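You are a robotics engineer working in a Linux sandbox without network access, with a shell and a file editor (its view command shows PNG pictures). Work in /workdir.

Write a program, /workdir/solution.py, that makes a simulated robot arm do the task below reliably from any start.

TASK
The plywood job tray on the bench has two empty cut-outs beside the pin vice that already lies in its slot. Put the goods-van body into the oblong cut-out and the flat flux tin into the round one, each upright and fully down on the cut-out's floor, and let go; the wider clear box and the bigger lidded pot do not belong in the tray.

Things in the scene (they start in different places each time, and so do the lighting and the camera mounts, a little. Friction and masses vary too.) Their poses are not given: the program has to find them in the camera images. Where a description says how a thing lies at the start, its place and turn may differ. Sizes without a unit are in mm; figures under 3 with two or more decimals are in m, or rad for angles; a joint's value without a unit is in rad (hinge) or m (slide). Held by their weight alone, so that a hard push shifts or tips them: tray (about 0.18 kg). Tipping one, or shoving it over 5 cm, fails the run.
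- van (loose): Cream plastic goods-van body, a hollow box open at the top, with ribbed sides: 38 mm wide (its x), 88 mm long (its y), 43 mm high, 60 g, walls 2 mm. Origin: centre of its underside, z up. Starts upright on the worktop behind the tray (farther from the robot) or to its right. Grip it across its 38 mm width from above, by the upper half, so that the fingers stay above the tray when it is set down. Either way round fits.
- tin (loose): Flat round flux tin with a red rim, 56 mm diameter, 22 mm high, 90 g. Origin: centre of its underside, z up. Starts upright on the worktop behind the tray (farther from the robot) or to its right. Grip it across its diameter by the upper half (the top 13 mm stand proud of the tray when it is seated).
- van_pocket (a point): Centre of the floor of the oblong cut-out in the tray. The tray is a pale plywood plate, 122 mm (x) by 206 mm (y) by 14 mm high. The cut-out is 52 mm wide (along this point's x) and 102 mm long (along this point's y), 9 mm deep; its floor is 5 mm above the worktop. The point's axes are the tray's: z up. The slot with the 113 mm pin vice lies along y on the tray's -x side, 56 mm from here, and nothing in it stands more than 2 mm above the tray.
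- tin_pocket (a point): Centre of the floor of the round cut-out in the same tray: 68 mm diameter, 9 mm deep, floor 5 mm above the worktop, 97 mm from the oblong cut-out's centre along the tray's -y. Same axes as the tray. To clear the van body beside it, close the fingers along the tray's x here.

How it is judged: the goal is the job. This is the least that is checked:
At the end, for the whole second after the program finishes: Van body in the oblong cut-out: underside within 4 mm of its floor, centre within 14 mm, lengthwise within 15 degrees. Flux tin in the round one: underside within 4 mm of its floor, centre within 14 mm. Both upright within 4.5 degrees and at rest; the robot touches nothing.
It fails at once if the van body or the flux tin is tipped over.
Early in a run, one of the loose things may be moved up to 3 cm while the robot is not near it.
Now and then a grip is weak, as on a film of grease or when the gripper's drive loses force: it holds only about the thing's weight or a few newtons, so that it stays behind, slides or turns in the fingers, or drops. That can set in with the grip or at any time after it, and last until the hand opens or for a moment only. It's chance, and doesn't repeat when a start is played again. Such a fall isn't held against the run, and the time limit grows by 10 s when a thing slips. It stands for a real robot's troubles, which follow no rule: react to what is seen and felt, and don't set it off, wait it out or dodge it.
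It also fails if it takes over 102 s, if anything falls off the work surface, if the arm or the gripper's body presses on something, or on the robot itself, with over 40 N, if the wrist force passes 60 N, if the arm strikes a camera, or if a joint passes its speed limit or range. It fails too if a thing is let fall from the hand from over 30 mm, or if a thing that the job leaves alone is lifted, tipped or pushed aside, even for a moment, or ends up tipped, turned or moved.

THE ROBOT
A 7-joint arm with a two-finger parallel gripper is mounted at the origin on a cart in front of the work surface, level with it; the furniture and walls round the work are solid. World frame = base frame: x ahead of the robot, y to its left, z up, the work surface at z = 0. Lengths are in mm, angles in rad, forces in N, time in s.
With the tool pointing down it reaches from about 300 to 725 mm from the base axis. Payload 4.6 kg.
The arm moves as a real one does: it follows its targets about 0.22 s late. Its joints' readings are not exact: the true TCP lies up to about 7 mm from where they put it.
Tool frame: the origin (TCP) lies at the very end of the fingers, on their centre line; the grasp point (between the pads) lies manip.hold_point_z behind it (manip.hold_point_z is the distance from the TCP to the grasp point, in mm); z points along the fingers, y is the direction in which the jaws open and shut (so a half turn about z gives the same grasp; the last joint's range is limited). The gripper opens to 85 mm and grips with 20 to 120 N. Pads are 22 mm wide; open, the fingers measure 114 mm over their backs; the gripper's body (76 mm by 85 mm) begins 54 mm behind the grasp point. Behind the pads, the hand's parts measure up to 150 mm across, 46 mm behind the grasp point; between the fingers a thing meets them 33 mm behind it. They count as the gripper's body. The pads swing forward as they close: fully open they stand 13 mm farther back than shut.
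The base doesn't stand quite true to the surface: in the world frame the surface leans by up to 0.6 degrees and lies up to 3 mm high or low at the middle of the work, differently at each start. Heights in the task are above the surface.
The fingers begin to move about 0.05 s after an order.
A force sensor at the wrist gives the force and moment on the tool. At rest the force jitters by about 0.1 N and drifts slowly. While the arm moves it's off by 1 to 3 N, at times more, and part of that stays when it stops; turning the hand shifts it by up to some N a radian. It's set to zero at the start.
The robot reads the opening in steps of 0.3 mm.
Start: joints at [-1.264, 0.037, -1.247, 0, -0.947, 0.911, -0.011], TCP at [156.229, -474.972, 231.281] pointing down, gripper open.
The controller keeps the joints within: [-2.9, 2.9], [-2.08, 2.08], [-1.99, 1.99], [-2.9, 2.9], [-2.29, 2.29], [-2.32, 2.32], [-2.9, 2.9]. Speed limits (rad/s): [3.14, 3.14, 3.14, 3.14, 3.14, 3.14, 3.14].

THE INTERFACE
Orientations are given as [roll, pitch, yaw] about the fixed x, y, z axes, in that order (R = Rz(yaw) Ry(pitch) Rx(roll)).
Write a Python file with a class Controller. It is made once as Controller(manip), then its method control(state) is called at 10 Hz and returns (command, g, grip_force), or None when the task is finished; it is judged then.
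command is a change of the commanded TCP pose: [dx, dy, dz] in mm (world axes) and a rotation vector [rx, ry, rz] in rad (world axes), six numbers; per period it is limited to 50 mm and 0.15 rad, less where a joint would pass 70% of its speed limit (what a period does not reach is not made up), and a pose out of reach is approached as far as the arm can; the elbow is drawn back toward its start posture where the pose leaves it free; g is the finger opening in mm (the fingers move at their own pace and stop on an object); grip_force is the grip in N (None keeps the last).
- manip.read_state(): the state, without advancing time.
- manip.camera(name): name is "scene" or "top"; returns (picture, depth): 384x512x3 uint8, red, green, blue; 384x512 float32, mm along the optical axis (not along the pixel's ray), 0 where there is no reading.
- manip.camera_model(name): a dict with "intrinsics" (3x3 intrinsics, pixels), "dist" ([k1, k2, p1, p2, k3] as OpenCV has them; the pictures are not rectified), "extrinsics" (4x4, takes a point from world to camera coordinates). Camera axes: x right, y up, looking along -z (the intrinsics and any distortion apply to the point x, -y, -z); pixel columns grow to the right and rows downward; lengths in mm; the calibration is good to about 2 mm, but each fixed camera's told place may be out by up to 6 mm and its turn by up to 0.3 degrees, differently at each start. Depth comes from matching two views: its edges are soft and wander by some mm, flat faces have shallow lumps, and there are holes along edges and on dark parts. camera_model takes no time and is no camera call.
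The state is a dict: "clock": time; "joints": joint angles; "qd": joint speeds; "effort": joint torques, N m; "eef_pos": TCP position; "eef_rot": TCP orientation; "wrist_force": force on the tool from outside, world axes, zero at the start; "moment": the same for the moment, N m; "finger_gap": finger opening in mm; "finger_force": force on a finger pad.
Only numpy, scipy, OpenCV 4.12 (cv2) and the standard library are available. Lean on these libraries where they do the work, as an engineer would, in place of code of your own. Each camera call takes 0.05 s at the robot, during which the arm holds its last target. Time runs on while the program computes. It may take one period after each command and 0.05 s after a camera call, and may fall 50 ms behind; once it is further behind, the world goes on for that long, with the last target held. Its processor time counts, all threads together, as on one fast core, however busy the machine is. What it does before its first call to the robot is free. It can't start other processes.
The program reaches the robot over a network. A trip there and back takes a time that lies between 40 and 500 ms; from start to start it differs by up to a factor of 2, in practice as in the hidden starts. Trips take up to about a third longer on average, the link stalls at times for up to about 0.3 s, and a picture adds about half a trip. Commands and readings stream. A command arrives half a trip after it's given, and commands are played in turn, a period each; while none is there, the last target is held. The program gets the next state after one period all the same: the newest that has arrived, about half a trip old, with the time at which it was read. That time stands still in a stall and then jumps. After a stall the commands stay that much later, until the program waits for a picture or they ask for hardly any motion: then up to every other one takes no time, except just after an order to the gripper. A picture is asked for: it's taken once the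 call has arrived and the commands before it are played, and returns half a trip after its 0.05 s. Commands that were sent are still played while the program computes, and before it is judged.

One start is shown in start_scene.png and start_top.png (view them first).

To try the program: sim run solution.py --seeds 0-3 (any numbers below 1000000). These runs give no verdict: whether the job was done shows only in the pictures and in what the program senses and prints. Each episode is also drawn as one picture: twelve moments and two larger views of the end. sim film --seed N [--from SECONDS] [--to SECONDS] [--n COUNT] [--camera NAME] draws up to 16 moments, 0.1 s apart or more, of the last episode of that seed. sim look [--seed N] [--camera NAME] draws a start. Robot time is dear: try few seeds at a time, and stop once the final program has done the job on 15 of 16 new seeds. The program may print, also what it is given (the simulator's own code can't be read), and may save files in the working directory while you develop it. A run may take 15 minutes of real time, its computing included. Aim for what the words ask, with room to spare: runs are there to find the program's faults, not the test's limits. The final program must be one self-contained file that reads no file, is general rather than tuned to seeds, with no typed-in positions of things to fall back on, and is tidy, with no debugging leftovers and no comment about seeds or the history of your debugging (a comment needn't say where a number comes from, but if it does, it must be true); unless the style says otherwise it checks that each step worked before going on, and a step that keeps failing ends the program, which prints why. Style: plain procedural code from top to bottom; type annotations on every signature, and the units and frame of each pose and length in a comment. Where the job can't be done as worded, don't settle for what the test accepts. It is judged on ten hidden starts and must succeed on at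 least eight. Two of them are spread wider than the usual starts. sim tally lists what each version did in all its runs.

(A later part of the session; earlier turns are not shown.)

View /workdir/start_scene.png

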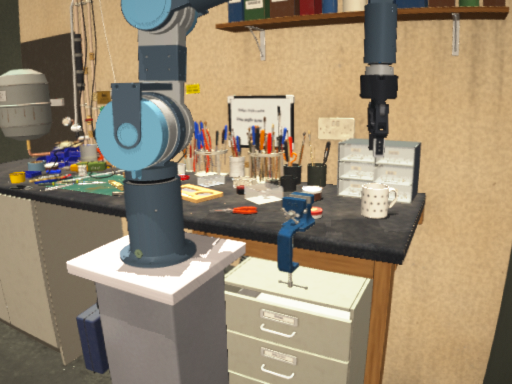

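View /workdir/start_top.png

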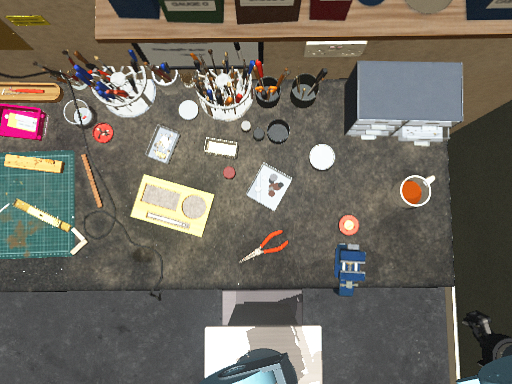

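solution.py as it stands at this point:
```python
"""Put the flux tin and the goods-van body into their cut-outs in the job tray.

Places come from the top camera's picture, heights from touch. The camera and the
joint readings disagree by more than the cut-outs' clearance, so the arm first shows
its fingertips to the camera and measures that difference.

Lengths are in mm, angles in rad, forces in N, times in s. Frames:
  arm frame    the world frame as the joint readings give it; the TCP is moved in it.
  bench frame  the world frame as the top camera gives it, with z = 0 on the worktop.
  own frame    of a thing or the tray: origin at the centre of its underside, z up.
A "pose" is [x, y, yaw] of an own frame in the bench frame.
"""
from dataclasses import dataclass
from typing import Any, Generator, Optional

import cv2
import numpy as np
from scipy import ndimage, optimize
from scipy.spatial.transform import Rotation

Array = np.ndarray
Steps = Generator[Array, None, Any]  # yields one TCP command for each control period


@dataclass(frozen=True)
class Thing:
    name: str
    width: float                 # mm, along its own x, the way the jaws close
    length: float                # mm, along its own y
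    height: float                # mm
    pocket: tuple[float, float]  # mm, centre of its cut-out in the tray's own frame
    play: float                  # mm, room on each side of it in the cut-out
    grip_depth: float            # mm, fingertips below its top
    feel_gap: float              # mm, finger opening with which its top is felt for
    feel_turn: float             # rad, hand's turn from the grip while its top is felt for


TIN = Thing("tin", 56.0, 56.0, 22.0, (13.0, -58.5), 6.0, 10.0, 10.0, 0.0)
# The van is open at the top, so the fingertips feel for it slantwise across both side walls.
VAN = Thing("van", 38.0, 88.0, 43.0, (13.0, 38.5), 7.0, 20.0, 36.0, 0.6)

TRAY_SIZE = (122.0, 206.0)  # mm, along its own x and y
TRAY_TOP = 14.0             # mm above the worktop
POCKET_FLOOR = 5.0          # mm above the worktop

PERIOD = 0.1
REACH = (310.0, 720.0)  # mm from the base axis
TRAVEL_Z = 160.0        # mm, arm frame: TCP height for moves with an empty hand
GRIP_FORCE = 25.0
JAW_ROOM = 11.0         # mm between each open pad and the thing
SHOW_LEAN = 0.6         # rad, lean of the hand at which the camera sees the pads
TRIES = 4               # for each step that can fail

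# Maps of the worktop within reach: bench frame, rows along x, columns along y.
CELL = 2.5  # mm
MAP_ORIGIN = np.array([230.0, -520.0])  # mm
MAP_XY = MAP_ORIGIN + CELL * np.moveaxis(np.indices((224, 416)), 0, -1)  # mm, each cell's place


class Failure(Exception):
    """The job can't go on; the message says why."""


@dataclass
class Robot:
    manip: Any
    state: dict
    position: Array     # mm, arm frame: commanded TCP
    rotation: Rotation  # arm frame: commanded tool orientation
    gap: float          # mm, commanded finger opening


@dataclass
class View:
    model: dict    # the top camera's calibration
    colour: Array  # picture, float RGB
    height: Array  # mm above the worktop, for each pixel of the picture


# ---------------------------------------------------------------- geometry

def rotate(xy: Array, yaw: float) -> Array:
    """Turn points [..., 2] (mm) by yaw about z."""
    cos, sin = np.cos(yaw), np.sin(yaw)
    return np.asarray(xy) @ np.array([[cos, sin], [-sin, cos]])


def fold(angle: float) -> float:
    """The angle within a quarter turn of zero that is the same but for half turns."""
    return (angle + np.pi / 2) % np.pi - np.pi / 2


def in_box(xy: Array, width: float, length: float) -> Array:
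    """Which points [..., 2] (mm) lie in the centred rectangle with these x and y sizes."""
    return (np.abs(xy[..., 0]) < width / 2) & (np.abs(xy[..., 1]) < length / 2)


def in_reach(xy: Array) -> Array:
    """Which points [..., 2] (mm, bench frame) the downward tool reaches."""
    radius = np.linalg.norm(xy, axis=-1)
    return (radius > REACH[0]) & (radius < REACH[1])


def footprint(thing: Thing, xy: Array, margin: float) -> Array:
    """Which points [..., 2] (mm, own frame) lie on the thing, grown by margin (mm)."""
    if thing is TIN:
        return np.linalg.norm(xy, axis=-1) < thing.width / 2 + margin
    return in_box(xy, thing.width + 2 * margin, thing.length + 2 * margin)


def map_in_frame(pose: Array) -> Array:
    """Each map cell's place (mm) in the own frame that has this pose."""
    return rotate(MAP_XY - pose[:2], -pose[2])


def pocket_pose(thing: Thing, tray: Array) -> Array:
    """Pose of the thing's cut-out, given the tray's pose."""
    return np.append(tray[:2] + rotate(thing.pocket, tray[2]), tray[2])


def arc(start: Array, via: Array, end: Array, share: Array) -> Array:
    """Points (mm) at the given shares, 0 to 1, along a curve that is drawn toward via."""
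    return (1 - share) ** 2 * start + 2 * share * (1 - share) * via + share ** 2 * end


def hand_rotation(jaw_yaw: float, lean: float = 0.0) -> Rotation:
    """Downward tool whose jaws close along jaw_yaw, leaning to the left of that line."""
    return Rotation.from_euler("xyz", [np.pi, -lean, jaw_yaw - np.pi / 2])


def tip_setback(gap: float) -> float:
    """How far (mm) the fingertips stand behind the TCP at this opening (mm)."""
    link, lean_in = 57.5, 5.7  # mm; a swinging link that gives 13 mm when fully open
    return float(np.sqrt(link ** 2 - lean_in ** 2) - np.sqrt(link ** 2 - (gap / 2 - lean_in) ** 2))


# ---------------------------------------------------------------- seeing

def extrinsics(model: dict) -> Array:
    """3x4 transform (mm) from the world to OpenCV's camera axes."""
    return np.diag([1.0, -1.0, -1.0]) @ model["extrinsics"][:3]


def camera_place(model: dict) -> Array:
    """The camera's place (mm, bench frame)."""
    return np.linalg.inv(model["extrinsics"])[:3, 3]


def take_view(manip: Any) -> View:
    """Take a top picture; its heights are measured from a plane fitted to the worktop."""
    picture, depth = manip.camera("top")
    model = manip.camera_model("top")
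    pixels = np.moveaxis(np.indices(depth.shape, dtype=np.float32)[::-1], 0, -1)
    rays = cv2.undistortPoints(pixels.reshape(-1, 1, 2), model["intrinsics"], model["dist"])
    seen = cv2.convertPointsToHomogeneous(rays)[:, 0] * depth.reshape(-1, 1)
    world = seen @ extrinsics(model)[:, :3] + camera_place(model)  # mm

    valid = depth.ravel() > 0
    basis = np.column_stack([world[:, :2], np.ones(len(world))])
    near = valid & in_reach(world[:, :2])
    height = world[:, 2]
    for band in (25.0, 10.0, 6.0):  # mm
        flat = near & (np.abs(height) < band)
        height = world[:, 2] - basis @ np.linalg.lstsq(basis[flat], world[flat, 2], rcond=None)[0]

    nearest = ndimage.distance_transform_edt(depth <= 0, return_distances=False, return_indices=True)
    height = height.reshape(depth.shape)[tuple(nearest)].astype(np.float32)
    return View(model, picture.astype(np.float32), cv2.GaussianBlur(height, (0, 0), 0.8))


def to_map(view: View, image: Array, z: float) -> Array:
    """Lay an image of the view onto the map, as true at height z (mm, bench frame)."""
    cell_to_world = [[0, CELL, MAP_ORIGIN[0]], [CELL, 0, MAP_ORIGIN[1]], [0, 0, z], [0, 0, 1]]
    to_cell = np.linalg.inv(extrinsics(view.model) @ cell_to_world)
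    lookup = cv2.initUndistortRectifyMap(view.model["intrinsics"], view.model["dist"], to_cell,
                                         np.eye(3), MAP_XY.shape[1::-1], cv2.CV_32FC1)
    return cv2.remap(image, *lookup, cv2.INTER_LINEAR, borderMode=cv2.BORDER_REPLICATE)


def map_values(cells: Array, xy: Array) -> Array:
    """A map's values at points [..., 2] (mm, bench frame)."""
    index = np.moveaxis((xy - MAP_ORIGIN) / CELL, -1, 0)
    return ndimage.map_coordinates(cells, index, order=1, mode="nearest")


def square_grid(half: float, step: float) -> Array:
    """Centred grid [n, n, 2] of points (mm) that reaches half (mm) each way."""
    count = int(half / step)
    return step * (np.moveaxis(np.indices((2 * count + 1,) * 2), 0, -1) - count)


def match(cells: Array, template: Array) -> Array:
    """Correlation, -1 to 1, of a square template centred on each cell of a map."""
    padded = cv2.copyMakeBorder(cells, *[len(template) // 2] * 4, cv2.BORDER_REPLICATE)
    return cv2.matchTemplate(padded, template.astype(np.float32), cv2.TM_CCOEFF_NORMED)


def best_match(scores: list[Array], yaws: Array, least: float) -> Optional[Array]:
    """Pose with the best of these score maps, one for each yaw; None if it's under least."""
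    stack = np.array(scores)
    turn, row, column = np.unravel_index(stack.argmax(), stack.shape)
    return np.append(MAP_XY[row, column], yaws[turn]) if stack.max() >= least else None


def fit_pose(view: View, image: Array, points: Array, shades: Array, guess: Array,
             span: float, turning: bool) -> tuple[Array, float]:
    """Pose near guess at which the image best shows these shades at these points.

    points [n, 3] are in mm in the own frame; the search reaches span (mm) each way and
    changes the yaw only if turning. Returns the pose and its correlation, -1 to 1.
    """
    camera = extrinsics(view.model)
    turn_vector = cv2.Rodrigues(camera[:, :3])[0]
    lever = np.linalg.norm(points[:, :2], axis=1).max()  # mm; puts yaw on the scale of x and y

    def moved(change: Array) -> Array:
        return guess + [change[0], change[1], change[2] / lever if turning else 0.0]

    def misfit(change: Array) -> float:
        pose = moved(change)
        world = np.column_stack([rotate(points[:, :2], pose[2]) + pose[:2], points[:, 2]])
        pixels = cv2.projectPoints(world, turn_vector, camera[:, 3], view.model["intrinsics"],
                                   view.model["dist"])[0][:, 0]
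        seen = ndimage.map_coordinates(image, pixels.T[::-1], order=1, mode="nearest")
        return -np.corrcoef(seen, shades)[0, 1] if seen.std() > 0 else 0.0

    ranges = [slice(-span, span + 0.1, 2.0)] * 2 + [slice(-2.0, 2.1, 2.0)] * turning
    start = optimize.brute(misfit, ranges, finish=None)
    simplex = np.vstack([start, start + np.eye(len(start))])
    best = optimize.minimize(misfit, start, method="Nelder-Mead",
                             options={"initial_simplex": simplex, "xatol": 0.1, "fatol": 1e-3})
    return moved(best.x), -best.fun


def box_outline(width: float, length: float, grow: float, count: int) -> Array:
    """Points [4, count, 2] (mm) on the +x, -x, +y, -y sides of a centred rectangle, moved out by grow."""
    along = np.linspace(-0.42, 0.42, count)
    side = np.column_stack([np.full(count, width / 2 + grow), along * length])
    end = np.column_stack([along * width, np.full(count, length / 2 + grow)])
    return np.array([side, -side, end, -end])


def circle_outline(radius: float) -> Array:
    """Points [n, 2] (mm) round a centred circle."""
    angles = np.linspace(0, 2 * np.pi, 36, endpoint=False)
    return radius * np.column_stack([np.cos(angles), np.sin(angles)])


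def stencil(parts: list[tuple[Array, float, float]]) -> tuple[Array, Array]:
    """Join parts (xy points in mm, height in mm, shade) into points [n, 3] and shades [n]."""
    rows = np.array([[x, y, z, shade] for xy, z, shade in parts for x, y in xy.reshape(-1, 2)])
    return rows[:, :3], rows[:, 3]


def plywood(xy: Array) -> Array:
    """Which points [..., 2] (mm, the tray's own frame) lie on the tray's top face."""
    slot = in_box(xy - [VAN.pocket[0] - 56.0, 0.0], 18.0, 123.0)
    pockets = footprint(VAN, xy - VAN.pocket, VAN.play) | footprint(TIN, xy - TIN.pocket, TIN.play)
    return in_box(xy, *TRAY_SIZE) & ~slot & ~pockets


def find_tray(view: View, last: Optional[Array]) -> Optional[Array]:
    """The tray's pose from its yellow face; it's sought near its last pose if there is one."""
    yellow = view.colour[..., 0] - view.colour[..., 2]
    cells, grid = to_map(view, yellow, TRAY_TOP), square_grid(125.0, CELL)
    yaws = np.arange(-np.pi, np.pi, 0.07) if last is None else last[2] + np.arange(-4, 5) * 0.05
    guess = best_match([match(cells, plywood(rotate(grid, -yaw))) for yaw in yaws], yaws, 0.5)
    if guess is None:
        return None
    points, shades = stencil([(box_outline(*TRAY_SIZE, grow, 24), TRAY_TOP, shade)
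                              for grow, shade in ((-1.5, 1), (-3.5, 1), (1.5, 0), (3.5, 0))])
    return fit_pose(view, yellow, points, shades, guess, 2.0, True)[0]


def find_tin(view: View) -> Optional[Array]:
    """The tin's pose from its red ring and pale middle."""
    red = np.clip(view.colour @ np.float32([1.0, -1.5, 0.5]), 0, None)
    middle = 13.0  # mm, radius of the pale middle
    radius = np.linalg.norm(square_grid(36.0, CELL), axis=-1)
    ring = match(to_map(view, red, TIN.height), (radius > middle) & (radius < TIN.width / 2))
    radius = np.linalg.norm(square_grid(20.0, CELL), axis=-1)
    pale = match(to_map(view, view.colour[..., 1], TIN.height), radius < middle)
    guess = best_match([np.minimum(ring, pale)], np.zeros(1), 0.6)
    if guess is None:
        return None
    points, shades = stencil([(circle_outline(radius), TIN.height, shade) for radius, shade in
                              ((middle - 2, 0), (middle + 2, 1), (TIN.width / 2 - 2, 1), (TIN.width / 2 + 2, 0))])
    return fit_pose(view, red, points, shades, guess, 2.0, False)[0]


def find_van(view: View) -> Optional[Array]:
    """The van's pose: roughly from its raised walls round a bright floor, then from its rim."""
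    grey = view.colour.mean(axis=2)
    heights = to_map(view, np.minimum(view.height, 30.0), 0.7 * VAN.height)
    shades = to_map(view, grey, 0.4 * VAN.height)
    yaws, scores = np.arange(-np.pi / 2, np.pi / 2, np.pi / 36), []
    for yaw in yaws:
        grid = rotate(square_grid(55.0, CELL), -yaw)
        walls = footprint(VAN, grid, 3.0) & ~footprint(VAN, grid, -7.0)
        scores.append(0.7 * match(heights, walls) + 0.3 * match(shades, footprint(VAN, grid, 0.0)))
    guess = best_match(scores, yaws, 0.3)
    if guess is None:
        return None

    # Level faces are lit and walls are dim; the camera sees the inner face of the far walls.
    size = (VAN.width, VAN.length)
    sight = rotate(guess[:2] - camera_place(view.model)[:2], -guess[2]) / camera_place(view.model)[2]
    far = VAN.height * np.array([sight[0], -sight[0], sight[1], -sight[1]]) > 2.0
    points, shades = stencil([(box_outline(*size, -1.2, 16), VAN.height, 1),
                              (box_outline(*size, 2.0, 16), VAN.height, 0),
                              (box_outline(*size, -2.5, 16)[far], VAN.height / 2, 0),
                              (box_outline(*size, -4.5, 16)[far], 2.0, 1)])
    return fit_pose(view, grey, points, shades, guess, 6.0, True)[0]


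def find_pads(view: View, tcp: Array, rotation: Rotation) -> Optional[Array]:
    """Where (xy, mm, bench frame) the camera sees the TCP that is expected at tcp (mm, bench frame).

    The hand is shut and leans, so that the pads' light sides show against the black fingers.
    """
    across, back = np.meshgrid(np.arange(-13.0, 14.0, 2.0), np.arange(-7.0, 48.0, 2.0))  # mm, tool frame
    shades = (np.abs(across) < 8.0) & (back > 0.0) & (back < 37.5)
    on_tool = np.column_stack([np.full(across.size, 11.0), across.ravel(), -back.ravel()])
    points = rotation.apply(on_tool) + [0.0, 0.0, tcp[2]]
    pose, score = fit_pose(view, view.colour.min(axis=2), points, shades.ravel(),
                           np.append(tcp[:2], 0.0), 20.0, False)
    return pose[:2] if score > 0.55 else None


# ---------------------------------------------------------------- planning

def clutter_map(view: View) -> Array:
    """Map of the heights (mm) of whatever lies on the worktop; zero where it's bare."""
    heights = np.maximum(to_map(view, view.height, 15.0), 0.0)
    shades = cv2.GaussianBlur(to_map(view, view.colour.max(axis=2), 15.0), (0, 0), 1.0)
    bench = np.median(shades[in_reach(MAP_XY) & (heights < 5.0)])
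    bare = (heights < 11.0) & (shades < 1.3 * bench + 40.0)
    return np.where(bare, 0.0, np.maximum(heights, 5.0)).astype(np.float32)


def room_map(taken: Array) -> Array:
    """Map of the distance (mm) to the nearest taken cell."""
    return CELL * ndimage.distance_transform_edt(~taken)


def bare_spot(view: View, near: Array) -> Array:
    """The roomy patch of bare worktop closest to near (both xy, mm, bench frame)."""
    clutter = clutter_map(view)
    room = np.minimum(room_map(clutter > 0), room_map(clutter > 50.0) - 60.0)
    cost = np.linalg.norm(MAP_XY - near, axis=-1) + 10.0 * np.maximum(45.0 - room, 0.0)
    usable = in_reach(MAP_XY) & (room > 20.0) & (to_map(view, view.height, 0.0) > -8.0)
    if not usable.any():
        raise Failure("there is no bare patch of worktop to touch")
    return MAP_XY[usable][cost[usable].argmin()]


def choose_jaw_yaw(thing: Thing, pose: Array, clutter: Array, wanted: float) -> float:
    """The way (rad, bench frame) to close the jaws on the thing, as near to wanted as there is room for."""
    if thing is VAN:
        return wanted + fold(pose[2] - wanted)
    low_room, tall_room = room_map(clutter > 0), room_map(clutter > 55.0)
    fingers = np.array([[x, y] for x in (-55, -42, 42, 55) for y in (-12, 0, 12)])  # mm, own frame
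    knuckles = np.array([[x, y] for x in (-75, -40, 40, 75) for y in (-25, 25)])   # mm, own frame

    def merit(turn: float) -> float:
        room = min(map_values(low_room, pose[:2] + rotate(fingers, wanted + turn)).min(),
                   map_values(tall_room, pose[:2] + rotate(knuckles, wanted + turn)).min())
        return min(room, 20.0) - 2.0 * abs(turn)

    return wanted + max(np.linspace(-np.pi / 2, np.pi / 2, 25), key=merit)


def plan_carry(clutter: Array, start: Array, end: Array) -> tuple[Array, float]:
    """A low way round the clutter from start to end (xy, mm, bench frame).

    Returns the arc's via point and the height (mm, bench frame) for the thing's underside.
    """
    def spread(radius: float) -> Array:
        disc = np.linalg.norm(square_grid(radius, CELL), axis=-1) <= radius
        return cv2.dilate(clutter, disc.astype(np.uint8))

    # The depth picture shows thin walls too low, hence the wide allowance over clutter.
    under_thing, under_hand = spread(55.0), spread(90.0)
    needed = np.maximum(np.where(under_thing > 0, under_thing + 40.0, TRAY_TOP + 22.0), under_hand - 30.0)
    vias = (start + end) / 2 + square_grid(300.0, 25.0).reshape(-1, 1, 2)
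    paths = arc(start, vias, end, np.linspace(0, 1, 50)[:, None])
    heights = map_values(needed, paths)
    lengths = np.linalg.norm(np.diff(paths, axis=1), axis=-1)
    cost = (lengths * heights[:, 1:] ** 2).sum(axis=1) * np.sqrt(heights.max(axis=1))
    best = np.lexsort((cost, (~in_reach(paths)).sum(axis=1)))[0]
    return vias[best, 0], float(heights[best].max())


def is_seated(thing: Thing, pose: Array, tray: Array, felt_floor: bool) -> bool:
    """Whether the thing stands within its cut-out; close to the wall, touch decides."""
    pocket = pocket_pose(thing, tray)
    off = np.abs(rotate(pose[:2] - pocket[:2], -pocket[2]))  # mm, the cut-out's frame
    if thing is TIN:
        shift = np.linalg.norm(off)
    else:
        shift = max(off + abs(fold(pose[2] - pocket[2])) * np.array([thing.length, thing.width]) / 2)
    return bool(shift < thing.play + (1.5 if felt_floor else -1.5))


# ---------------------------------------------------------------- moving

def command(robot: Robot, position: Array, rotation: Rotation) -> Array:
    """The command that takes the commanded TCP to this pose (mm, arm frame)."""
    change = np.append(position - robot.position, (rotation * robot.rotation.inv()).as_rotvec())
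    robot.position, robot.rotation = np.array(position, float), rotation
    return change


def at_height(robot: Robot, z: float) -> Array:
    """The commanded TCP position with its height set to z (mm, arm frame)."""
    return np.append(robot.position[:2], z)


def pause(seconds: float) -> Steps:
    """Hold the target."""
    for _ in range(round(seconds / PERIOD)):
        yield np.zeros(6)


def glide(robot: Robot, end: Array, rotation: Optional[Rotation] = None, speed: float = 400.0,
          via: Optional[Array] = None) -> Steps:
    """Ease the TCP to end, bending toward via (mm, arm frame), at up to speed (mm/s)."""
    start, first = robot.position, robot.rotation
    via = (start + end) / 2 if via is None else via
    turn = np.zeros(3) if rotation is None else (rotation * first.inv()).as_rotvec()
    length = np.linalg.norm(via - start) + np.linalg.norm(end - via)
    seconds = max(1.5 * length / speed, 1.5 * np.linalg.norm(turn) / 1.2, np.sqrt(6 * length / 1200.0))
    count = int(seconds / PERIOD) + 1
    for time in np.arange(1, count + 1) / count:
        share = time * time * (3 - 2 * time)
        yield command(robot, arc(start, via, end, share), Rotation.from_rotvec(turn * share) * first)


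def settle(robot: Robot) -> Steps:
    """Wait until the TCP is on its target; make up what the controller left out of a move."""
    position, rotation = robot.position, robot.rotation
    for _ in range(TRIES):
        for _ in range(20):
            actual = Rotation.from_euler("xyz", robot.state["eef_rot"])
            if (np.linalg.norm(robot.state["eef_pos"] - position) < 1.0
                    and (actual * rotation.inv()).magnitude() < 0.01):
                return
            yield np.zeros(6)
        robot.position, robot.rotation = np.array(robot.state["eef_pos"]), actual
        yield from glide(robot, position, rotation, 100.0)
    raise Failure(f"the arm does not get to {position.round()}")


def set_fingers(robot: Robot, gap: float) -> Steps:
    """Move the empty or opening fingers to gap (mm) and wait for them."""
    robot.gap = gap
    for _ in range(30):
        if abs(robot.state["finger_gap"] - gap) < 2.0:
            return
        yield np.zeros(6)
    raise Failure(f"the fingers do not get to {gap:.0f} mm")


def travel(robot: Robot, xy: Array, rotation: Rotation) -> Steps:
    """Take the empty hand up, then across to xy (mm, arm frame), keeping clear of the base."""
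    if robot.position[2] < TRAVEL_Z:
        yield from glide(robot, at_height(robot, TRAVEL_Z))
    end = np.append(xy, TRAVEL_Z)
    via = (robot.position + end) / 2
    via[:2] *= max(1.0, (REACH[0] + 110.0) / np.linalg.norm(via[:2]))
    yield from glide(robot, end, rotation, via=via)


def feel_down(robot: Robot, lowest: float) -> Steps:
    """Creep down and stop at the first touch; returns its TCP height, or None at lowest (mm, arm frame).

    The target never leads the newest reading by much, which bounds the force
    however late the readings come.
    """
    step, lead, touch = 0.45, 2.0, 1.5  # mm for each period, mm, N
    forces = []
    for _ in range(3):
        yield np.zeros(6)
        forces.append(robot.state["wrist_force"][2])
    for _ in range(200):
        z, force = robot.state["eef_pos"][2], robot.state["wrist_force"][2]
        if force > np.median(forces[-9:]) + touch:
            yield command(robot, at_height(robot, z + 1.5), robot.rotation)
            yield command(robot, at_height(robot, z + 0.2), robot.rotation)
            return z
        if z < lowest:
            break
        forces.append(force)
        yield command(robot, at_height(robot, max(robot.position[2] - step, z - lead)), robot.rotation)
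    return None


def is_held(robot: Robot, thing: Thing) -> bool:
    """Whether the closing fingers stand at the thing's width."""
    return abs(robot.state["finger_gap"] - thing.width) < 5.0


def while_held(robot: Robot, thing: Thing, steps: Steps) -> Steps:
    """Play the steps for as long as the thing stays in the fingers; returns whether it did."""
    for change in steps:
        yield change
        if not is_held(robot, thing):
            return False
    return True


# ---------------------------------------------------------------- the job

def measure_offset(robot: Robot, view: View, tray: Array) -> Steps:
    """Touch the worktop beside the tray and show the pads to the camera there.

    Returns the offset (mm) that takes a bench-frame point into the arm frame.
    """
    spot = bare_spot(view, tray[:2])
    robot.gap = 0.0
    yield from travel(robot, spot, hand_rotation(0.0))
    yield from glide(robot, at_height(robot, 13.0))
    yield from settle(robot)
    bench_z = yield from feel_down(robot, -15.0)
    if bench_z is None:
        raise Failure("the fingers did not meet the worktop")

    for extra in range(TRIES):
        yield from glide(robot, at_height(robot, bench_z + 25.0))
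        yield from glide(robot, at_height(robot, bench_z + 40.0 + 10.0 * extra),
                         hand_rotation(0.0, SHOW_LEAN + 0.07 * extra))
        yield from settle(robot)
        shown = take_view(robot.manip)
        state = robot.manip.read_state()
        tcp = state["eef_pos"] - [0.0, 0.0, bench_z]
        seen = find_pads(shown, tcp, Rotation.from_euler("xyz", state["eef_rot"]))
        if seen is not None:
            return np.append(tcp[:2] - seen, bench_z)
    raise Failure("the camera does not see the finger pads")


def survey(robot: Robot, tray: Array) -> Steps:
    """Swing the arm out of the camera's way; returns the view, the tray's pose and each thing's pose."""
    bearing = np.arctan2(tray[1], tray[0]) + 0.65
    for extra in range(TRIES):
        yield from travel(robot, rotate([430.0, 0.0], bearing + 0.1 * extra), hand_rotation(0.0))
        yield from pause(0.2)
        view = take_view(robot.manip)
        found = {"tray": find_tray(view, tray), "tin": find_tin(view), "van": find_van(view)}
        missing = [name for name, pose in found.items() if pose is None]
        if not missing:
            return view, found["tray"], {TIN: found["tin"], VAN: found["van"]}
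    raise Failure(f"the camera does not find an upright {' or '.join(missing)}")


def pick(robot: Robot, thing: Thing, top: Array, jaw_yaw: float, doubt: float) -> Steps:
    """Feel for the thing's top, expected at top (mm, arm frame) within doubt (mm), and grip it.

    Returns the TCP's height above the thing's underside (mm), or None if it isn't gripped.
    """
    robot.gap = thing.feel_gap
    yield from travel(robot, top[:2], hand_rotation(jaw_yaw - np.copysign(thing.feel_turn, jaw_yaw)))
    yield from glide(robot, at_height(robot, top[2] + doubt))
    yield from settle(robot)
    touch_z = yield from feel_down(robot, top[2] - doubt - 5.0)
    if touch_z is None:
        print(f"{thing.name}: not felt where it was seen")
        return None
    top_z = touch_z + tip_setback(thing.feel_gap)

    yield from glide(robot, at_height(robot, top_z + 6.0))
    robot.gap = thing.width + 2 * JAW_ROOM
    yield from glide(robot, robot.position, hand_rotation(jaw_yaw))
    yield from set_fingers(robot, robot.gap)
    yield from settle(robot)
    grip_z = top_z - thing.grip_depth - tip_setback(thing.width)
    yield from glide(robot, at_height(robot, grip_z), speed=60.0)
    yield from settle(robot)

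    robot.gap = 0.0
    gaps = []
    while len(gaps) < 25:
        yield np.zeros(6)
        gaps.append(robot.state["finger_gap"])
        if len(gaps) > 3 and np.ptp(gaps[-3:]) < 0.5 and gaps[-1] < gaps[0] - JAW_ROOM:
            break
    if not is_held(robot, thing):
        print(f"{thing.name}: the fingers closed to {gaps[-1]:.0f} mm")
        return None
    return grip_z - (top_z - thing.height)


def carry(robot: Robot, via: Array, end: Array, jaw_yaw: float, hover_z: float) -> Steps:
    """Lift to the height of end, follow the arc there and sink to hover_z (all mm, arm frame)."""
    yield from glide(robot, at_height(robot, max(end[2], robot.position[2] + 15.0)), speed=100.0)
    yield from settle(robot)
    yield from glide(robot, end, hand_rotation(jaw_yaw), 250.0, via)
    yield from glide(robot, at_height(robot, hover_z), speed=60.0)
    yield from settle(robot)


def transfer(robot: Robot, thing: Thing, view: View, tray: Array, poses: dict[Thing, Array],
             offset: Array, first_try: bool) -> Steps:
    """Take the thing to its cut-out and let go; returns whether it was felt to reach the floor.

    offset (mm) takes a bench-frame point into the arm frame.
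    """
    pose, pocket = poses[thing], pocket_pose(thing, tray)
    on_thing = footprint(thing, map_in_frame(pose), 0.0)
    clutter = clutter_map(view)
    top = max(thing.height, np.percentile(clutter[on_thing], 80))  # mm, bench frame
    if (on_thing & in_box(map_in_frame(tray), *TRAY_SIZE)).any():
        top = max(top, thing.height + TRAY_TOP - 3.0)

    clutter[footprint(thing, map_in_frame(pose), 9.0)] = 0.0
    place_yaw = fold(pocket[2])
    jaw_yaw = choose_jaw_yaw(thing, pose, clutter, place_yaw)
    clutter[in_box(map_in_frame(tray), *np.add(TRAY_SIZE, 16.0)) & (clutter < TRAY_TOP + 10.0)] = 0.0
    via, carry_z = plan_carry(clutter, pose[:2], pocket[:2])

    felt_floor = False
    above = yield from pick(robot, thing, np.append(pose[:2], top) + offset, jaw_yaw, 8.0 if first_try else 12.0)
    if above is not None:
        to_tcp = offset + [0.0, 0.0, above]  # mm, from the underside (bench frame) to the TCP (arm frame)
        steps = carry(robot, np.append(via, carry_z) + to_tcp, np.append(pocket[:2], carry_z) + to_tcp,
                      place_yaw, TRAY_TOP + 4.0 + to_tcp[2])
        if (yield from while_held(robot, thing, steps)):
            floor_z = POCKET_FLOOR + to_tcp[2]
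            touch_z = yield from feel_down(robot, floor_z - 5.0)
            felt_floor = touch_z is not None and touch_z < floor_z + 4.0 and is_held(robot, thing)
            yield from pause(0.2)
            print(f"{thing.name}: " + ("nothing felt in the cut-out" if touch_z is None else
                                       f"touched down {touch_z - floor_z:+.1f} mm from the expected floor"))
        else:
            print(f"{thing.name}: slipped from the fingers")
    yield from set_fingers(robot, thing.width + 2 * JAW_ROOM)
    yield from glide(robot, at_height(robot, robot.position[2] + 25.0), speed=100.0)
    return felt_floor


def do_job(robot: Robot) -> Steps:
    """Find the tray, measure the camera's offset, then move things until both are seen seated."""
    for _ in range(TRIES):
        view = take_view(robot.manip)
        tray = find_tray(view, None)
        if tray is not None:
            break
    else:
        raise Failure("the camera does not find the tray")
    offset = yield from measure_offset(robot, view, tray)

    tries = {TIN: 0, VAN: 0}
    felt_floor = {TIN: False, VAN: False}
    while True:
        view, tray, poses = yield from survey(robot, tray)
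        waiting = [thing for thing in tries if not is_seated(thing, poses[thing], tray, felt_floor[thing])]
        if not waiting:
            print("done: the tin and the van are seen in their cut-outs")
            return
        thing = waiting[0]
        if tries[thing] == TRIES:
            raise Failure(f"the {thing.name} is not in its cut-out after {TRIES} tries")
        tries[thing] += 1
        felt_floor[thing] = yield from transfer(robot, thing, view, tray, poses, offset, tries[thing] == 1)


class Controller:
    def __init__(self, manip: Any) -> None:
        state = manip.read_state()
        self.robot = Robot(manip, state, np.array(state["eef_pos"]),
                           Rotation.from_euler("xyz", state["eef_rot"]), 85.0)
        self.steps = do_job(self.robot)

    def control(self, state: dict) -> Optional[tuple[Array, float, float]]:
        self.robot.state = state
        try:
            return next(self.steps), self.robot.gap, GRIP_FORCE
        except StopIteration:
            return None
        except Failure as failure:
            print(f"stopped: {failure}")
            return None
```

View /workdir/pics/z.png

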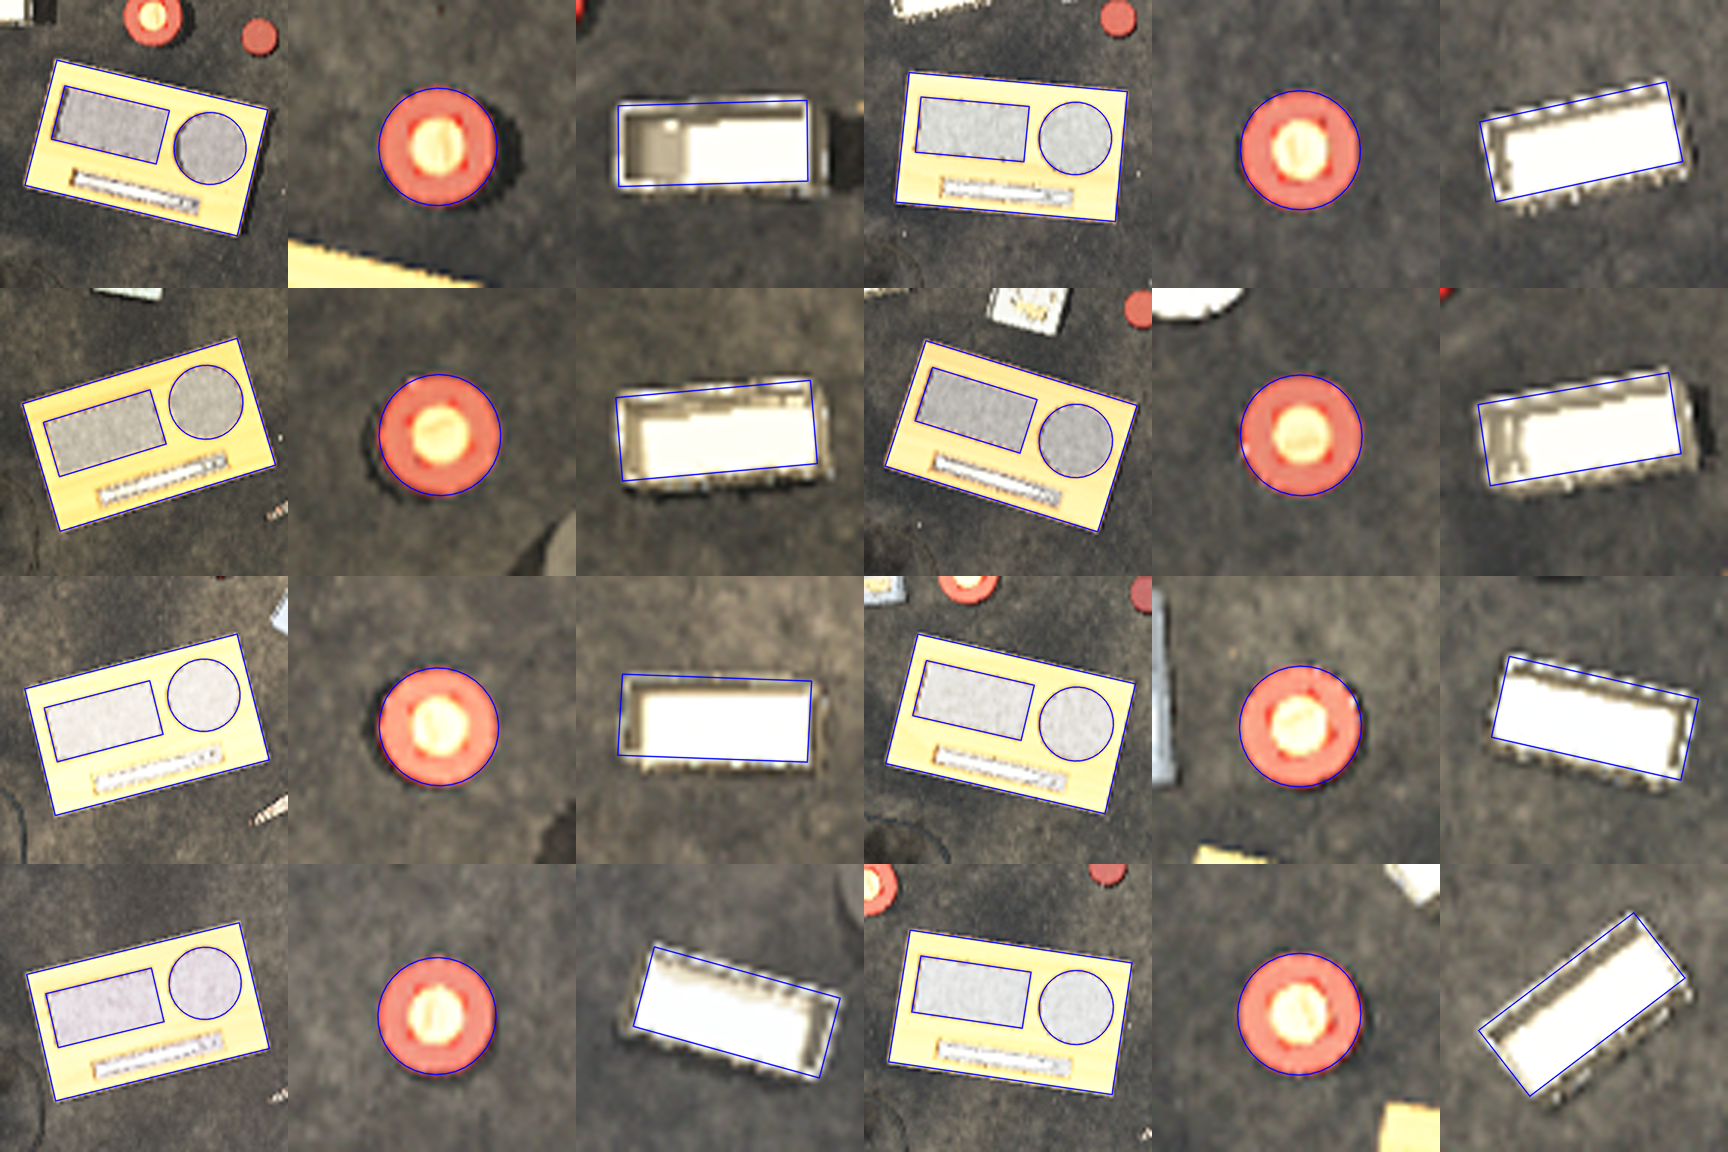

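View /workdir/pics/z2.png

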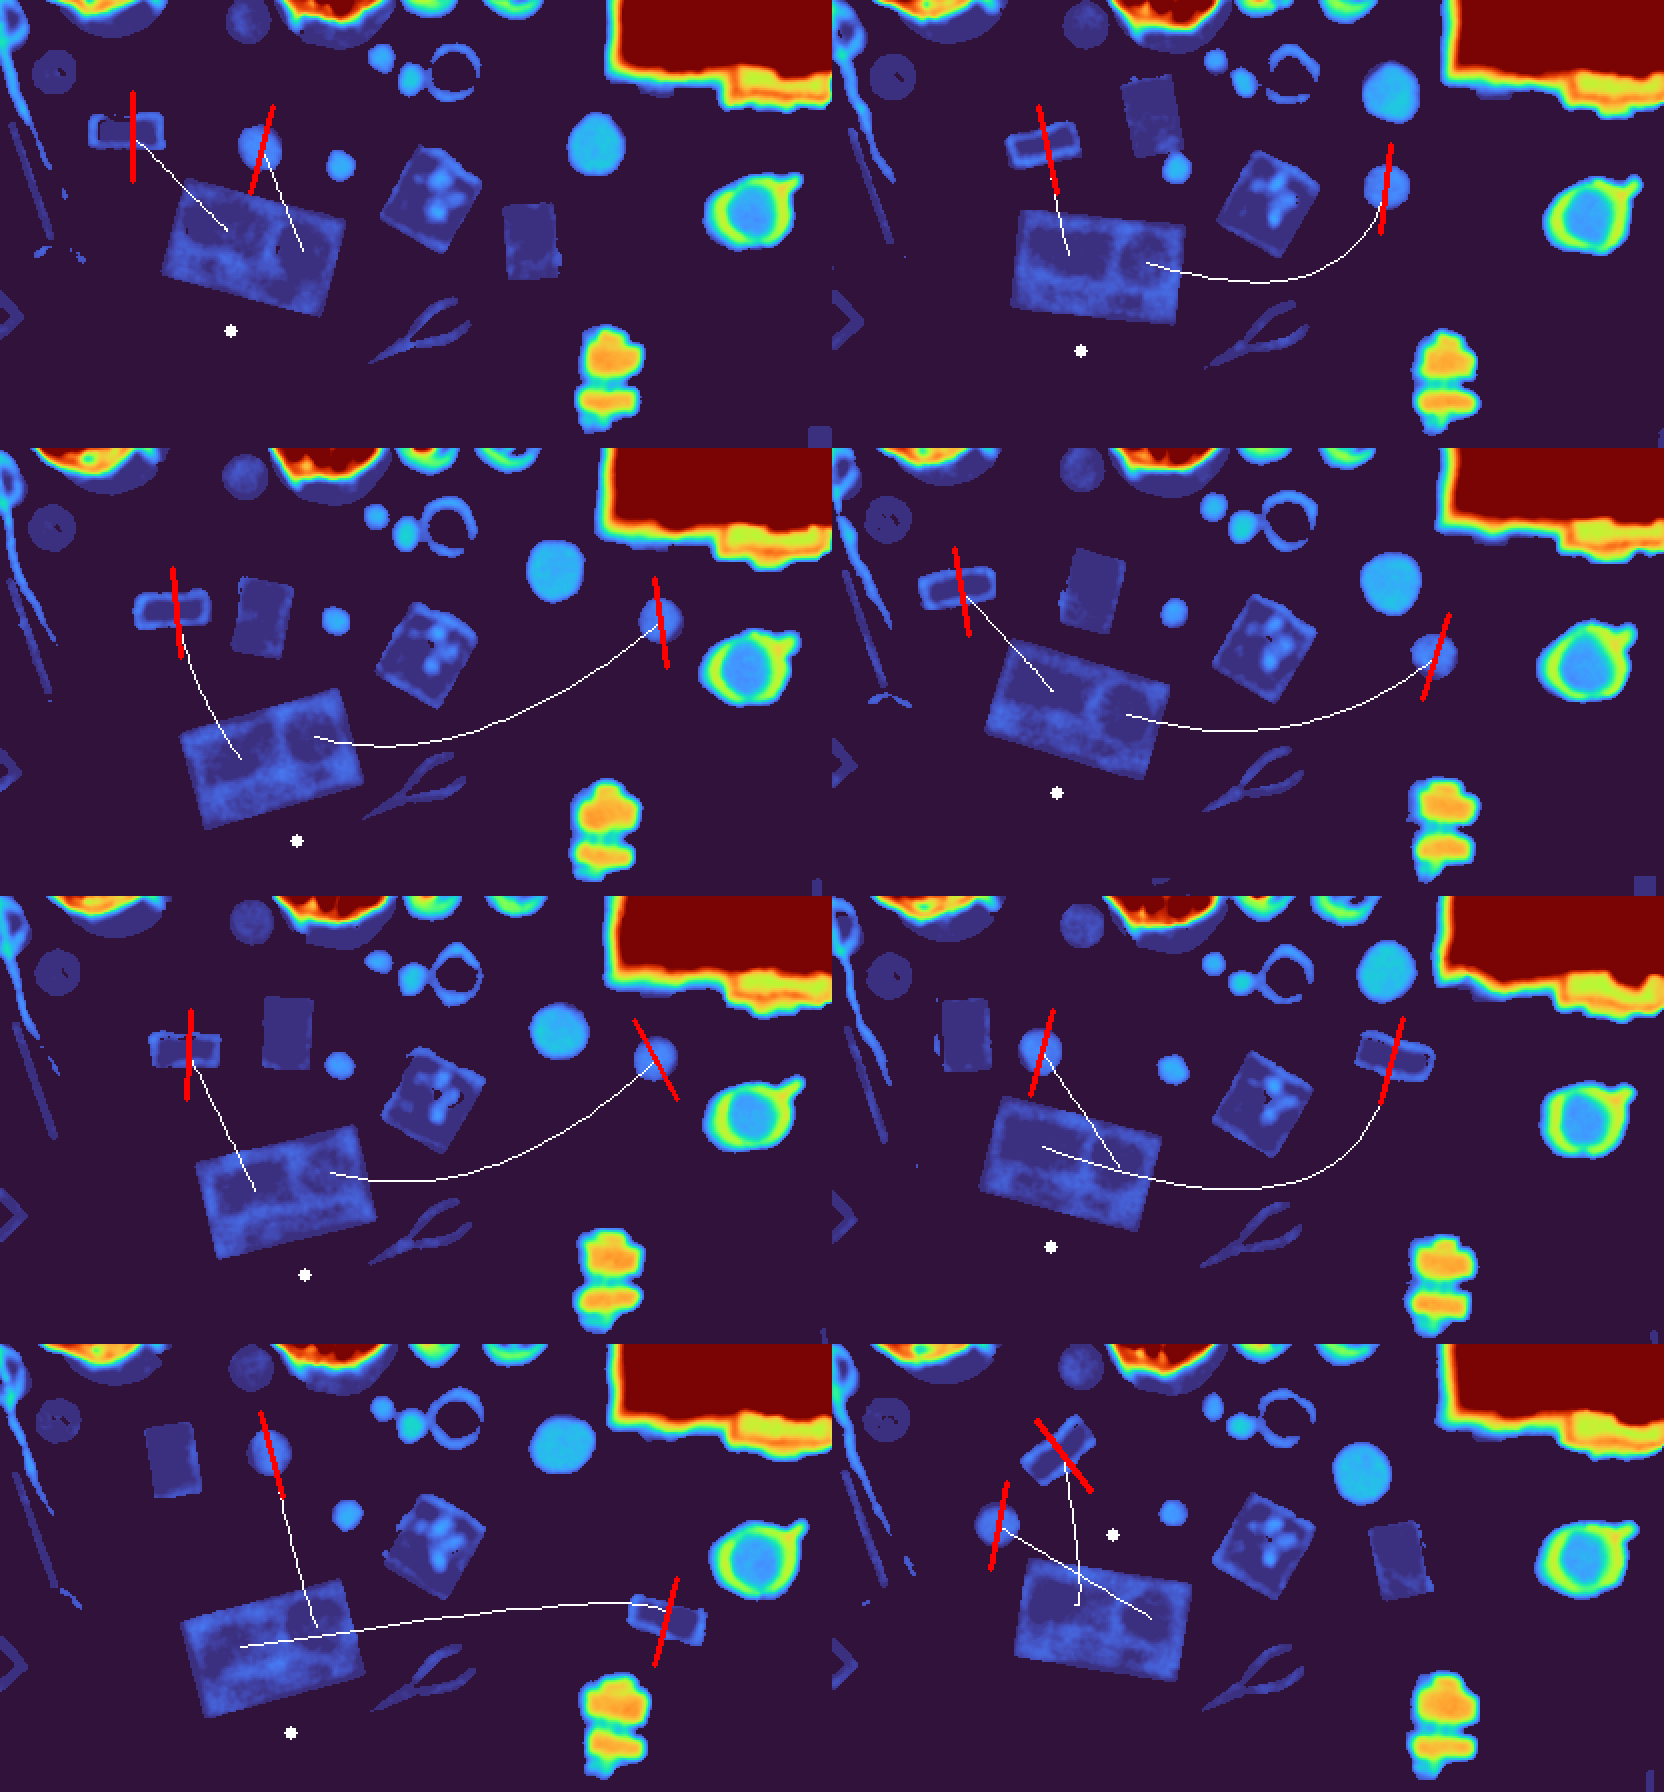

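```bash
cd /workdir; python3 - <<'E'
s=open('solution.py').read()
def R(a,b,n=1):
    global s
    assert s.count(a)==n,(a,s.count(a)); s=s.replace(a,b)
R('''    position: Array     # mm, arm frame: commanded TCP
    rotation: Rotation  # arm frame: commanded tool orientation
    gap: float          # mm, commanded finger opening
''','''    position: Array  # mm, arm frame: commanded TCP
    hand: Array      # rad, arm frame: commanded [jaw yaw, lean], see hand_rotation
    gap: float       # mm, commanded finger opening
''')
R('''def hand_rotation(jaw_yaw: float, lean: float = 0.0) -> Rotation:
    """Downward tool whose jaws close along jaw_yaw, leaning to the left of that line."""
    return Rotation.from_euler("xyz", [np.pi, -lean, jaw_yaw - np.pi / 2])
''','''def hand_rotation(hand: Array) -> Rotation:
    """Downward tool whose jaws close along yaw hand[0], leaning left of that line by hand[1] (rad)."""
    return Rotation.from_euler("xyz", [np.pi, hand[1], hand[0] + np.pi / 2])


def within_wrist_range(jaw_yaw: float, xy: Array) -> float:
    """The half turn of jaw_yaw that keeps the last joint clear of its limits at xy (mm, arm frame)."""
    middle = np.arctan2(xy[1], xy[0]) - 0.5
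    return middle + fold(jaw_yaw - middle)
''')
R("np.full(across.size, 11.0)","np.full(across.size, -11.0)")
R("        return wanted + fold(pose[2] - wanted)\n","        return within_wrist_range(pose[2], pose[:2])\n")
R('''    def merit(turn: float) -> float:
        room = min(map_values(low_room, pose[:2] + rotate(fingers, wanted + turn)).min(),
                   map_values(tall_room, pose[:2] + rotate(knuckles, wanted + turn)).min())
        return min(room, 20.0) - 2.0 * abs(turn)

    return wanted + max(np.linspace(-np.pi / 2, np.pi / 2, 25), key=merit)
''','''    def merit(yaw: float) -> float:
        room = min(map_values(low_room, pose[:2] + rotate(fingers, yaw)).min(),
                   map_values(tall_room, pose[:2] + rotate(knuckles, yaw)).min())
        return min(room, 20.0) - 2.0 * abs(yaw - wanted)

    return max((within_wrist_range(wanted + turn, pose[:2]) for turn in np.arange(24) * np.pi / 24), key=merit)
''')
a=s.index("def command(");b=s.index("def set_fingers(")
s=s[:a]+'''def command(robot: Robot, position: Array, hand: Array) -> Array:
    """The command that takes the commanded TCP to position (mm) and hand (rad), arm frame."""
    turn = hand_rotation(hand) * hand_rotation(robot.hand).inv()
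    change = np.append(position - robot.position, turn.as_rotvec())
    robot.position, robot.hand = position, hand
    return change


def at_height(robot: Robot, z: float) -> Array:
    """The commanded TCP position with its height set to z (mm, arm frame)."""
    return np.append(robot.position[:2], z)


def pause(seconds: float) -> Steps:
    """Hold the target."""
    for _ in range(round(seconds / PERIOD)):
        yield np.zeros(6)


def glide(robot: Robot, end: Array, jaw_yaw: Optional[float] = None, lean: float = 0.0,
          speed: float = 400.0, via: Optional[Array] = None) -> Steps:
    """Ease the TCP to end, bending toward via (mm, arm frame), at up to speed (mm/s).

    The hand turns to jaw_yaw and lean (rad) on the way; without jaw_yaw it keeps its turn.
    """
    start, first = robot.position, robot.hand
    via = (start + end) / 2 if via is None else via
    turn = np.zeros(2) if jaw_yaw is None else [jaw_yaw, lean] - first
    length = np.linalg.norm(via - start) + np.linalg.norm(end - via)
    turn_speed, acceleration = 1.35, 1200.0  # rad/s, mm/s^2
    seconds = max(1.5 * length / speed, 1.5 * np.linalg.norm(turn) / turn_speed,
                  np.sqrt(6 * length / acceleration))
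    count = int(seconds / PERIOD) + 1
    for time in np.arange(1, count + 1) / count:
        share = time * time * (3 - 2 * time)
        yield command(robot, arc(start, via, end, share), first + turn * share)


def settle(robot: Robot) -> Steps:
    """Wait until the TCP is on its target; make up what the controller left out of a move."""
    for _ in range(TRIES):
        for _ in range(20):
            shift = robot.position - robot.state["eef_pos"]  # mm, arm frame
            turn = hand_rotation(robot.hand) * Rotation.from_euler("xyz", robot.state["eef_rot"]).inv()
            if np.linalg.norm(shift) < 1.0 and turn.magnitude() < 0.01:
                return
            yield np.zeros(6)
        for _ in range(10):
            yield np.append(shift, turn.as_rotvec()) / 10
    raise Failure(f"the arm does not get to {robot.position.round()}")


'''+s[b:]
R('''def travel(robot: Robot, xy: Array, rotation: Rotation) -> Steps:
    """Take the empty hand up, then across to xy (mm, arm frame), keeping clear of the base."""''','''def travel(robot: Robot, xy: Array, jaw_yaw: float) -> Steps:
    """Take the empty hand up, then round the base to xy (mm) and jaw_yaw (rad), arm frame."""''')
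R("glide(robot, end, rotation, via=via)","glide(robot, end, jaw_yaw, via=via)")
R("robot.rotation)","robot.hand)",3)
R("spot = bare_spot(view, tray[:2])","spot = bare_spot(view, tray[:2] + rotate([0.0, -TRAY_SIZE[1] / 2], tray[2]))")
R("travel(robot, spot, hand_rotation(0.0))","travel(robot, spot, 0.0)")
R('''        yield from glide(robot, at_height(robot, bench_z + 40.0 + 10.0 * extra),
                         hand_rotation(0.0, SHOW_LEAN + 0.07 * extra))''','''        yield from glide(robot, at_height(robot, bench_z + 40.0 + 10.0 * extra), 0.0, SHOW_LEAN + 0.07 * extra)''')
R("0.1 * extra), hand_rotation(0.0))","0.1 * extra), 0.0)")
R("hand_rotation(jaw_yaw - np.copysign(thing.feel_turn, jaw_yaw))","jaw_yaw - thing.feel_turn")
R("robot.position, hand_rotation(jaw_yaw))","robot.position, jaw_yaw)")
R("hand_rotation(jaw_yaw), 250.0, via)","jaw_yaw, speed=250.0, via=via)")
R("map_in_frame(pose), 9.0)","map_in_frame(pose), 14.0)")
R("place_yaw = fold(pocket[2])","place_yaw = within_wrist_range(pocket[2], pocket[:2])")
R('''        self.robot = Robot(manip, state, np.array(state["eef_pos"]),
                           Rotation.from_euler("xyz", state["eef_rot"]), 85.0)''','''        hand = np.array([state["eef_rot"][2] - np.pi / 2, 0.0])
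        self.robot = Robot(manip, state, np.array(state["eef_pos"]), hand, 85.0)''')
open('solution.py','w').write(s)
E
cat > mkdev.py <<'E'
s=open('solution.py').read()
s+='''

import pickle as _pk, os as _os
np.set_printoptions(precision=1,suppress=True,linewidth=200)
_L={'log':[],'pics':[],'pads':[],'surv':[]}
_tv,_fp,_sv,_mo,_fd,_C,_fit=take_view,find_pads,survey,measure_offset,feel_down,Controller,fit_pose
class _M:
    def __init__(s,m): s.m=m
    def camera(s,n):
        p=s.m.camera(n); _L['pics'].append((p,s.m.camera_model(n),s.m.read_state())); return p
    def __getattr__(s,a): return getattr(s.m,a)
def find_pads(v,t,r):
    x=_fp(v,t,r); _L['pads'].append((len(_L['pics'])-1,t,r.as_quat(),x)); return x
def measure_offset(r,v,t):
    o=yield from _mo(r,v,t); print('t%.1f offset'%r.state['clock'],o); return o
def feel_down(r,l):
    t,z0=r.state['clock'],r.position[2]; z=yield from _fd(r,l); print('  t%.1f feel %.1fs at'%(t,r.state['clock']-t),r.position[:2],'from %.1f to'%z0,z and round(z,1)); return z
def survey(r,t):
    v,tr,p=yield from _sv(r,t); _L['surv'].append((len(_L['pics'])-1,tr,p[TIN],p[VAN]))
    e=lambda th:np.r_[rotate(p[th][:2]-pocket_pose(th,tr)[:2],-tr[2]),np.degrees(fold(p[th][2]-tr[2]))*(th is VAN)]
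    print('t%.1f survey tray'%r.state['clock'],tr[:2],'tin',e(TIN)[:2],'van',e(VAN)); return v,tr,p
class Controller(_C):
    def __init__(s,m): super().__init__(_M(m))
    def control(s,st):
        c=super().control(st); _L['log'].append((dict(st),s.robot.position.copy(),s.robot.gap))
        if c is None or st['clock']>95 and len(_L['log'])%20==0:
            n='/workdir/data/r_%d_%d.pkl'%(_L['pics'][0][1]['extrinsics'][0,3]*100,-_L['pics'][0][1]['extrinsics'][1,3]*10)
            _pk.dump(_L,open(n,'wb')); q=np.array([l[0]['joints'] for l in _L['log']]); print(n,'q',q.min(0),q.max(0))
        return c
'''
open('dev.py','w').write(s)
E
python3 mkdev.py; sim run dev.py --seeds 0-2
```

```text
seed 0: ran (60.35 s, 1.14 s of it while the program computed)
  peaks (forces smoothed over 0.04 s; joint_speed as a share of its limit): {'wrist_N': 25.48, 'joint_speed': 0.36}
  printed:
      t5.3 feel 2.9s at [425.   67.5] from 13.0 to 5.7
    t9.8 offset [ 0.6 -0.5  5.7]
    t12.8 survey tray [461.5 211.5] tin [ 180.5 -348.4] van [ 91.9 159.7  27.3]
      t17.6 feel 3.4s at [ 528.6 -234.6] from 35.7 to 26.6
      t29.2 feel 4.8s at [457.4 151.3] from 31.4 to 19.2
    tin: touched down +0.8 mm from the expected floor
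    t37.5 survey tray [461.5 211.5] tin [ 0.2 -2. ] van [ 91.8 159.6  27.3]
      t41.1 feel 2.8s at [620.1 370. ] from 56.7 to 50.1
      t50.4 feel 4.6s at [485.7 244.1] from 45.4 to 33.6
    van: touched down +1.2 mm from the expected floor
    t58.4 survey tray [461.5 211.5] tin [ 0.1 -1.9] van [0.1 2.8 1.4]
    done: the tin and the van are seen in their cut-outs
    /workdir/data/r_2995_5194.pkl q [-1.3 -0.3 -1.8 -0.5 -1.1  0.5 -1.7] [ 1.1  0.8 -0.6  0.  -0.5  1.2 -0. ]
seed 1: stopped at 102.01 s: out of time (102.01 s, 2.03 s of it while the program computed)
  peaks (forces smoothed over 0.04 s; joint_speed as a share of its limit): {'wrist_N': 29.78, 'joint_speed': 0.63}
  printed:
      t5.5 feel 3.7s at [440.  35.] from 13.0 to 3.2
    t10.9 offset [ 8.1 -5.8  3.2]
    t14.1 survey tray [400.1 179.2] tin [  18.4 -455.1] van [183.4  10.5 -12. ]
      t19.2 feel 3.2s at [ 579.1 -311.9] from 33.2 to 25.3
      t31.2 feel 4.6s at [436.7 120.7] from 29.0 to 16.0
    tin: touched down +0.0 mm from the expected floor
    t39.3 survey tray [400.1 179.2] tin [-0.1 -4.7] van [183.4  10.4 -12. ]
      t43.0 feel 3.9s at [583.7 274.3] from 54.2 to 44.0
      t53.8 feel 4.8s at [410.1 213.9] from 42.9 to 29.4
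    van: touched down -0.5 mm from the expected floor
    t61.9 survey tray [400.1 179.2] tin [-0.1 -4.7] van [149.2 -87.5  63.9]
      t66.7 feel 7.9s at [577.6 170.7] from 58.2 to 33.4
    van: the fingers closed to 1 mm
    t82.3 survey tray [400.1 179.2] tin [-0.  -4.7] van [156.4 -73.8  63.7]
      t86.0 feel 7.9s at [580.7 185.8] from 58.2 to 33.4
    /workdir/data/r_2314_4860.pkl q [-1.3 -0.4 -1.8 -0.5 -1.1  0.5 -2.7] [ 1.1  0.6 -0.9  0.  -0.6  1.1  1.1]
    van: the fingers closed to 1 mm
    /workdir/data/r_2314_4860.pkl q [-1.3 -0.4 -1.8 -0.5 -1.1  0.5 -2.7] [ 1.1  0.6 -0.9  0.  -0.6  1.1  1.1]
    /workdir/data/r_2314_4860.pkl q [-1.3 -0.4 -1.8 -0.5 -1.1  0.5 -2.7] [ 1.1  0.6 -0.9  0.  -0.6  1.1  1.1]
    t101.2 survey tray [400.1 179.2] tin [-0.1 -4.7] van [163.6 -60.5  64.8]
seed 2: ran (88.63 s, 1.99 s of it while the program computed)
  peaks (forces smoothed over 0.04 s; joint_speed as a share of its limit): {'wrist_N': 53.83, 'joint_speed': 0.46}
  printed:
      t5.5 feel 3.9s at [440.   57.5] from 13.0 to 2.4
    t11.1 offset [-0.3 -1.2  2.4]
    t14.1 survey tray [488.5 228.7] tin [106.4  52.2] van [ 81.7 116.4  14.8]
      t17.9 feel 2.7s at [602.  190.7] from 32.4 to 26.5
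      t26.9 feel 4.2s at [485.8 167.6] from 28.1 to 16.5
    tin: touched down +1.4 mm from the expected floor
    t34.6 survey tray [488.5 228.7] tin [0.3 0.5] van [ 81.7 116.5  14.8]
      t38.4 feel 2.8s at [619.6 352.8] from 53.4 to 47.2
      t47.6 feel 4.1s at [510.8 261.3] from 42.1 to 30.7
    van: touched down +1.6 mm from the expected floor
    t55.0 survey tray [488.6 228.6] tin [0.2 0.5] van [ 128.8 -276.   -15.3]
      t59.2 feel 3.4s at [564.1 -38.6] from 57.4 to 48.5
    van: the fingers closed to 17 mm
    t70.2 survey tray [488.6 228.7] tin [0.3 0.5] van [ -71.9 -279.4   33.1]
      t74.1 feel 8.9s at [369.3   9.8] from 57.4 to None
    van: not felt where it was seen
    t86.6 survey tray [488.6 228.6] tin [0.3 0.6] van [-1.7  1.6  0.2]
    done: the tin and the van are seen in their cut-outs
    /workdir/data/r_3383_5025.pkl q [-1.3 -0.4 -2.  -0.5 -1.2  0.4 -2.2] [ 1.1  0.8 -0.6  0.  -0.5  1.2 -0. ]
seed 0 drawn, picture: /workdir/pics/film_12_0.png
seed 1 drawn, picture: /workdir/pics/film_12_1.png
seed 2 drawn, picture: /workdir/pics/film_12_2.png
3 run
```

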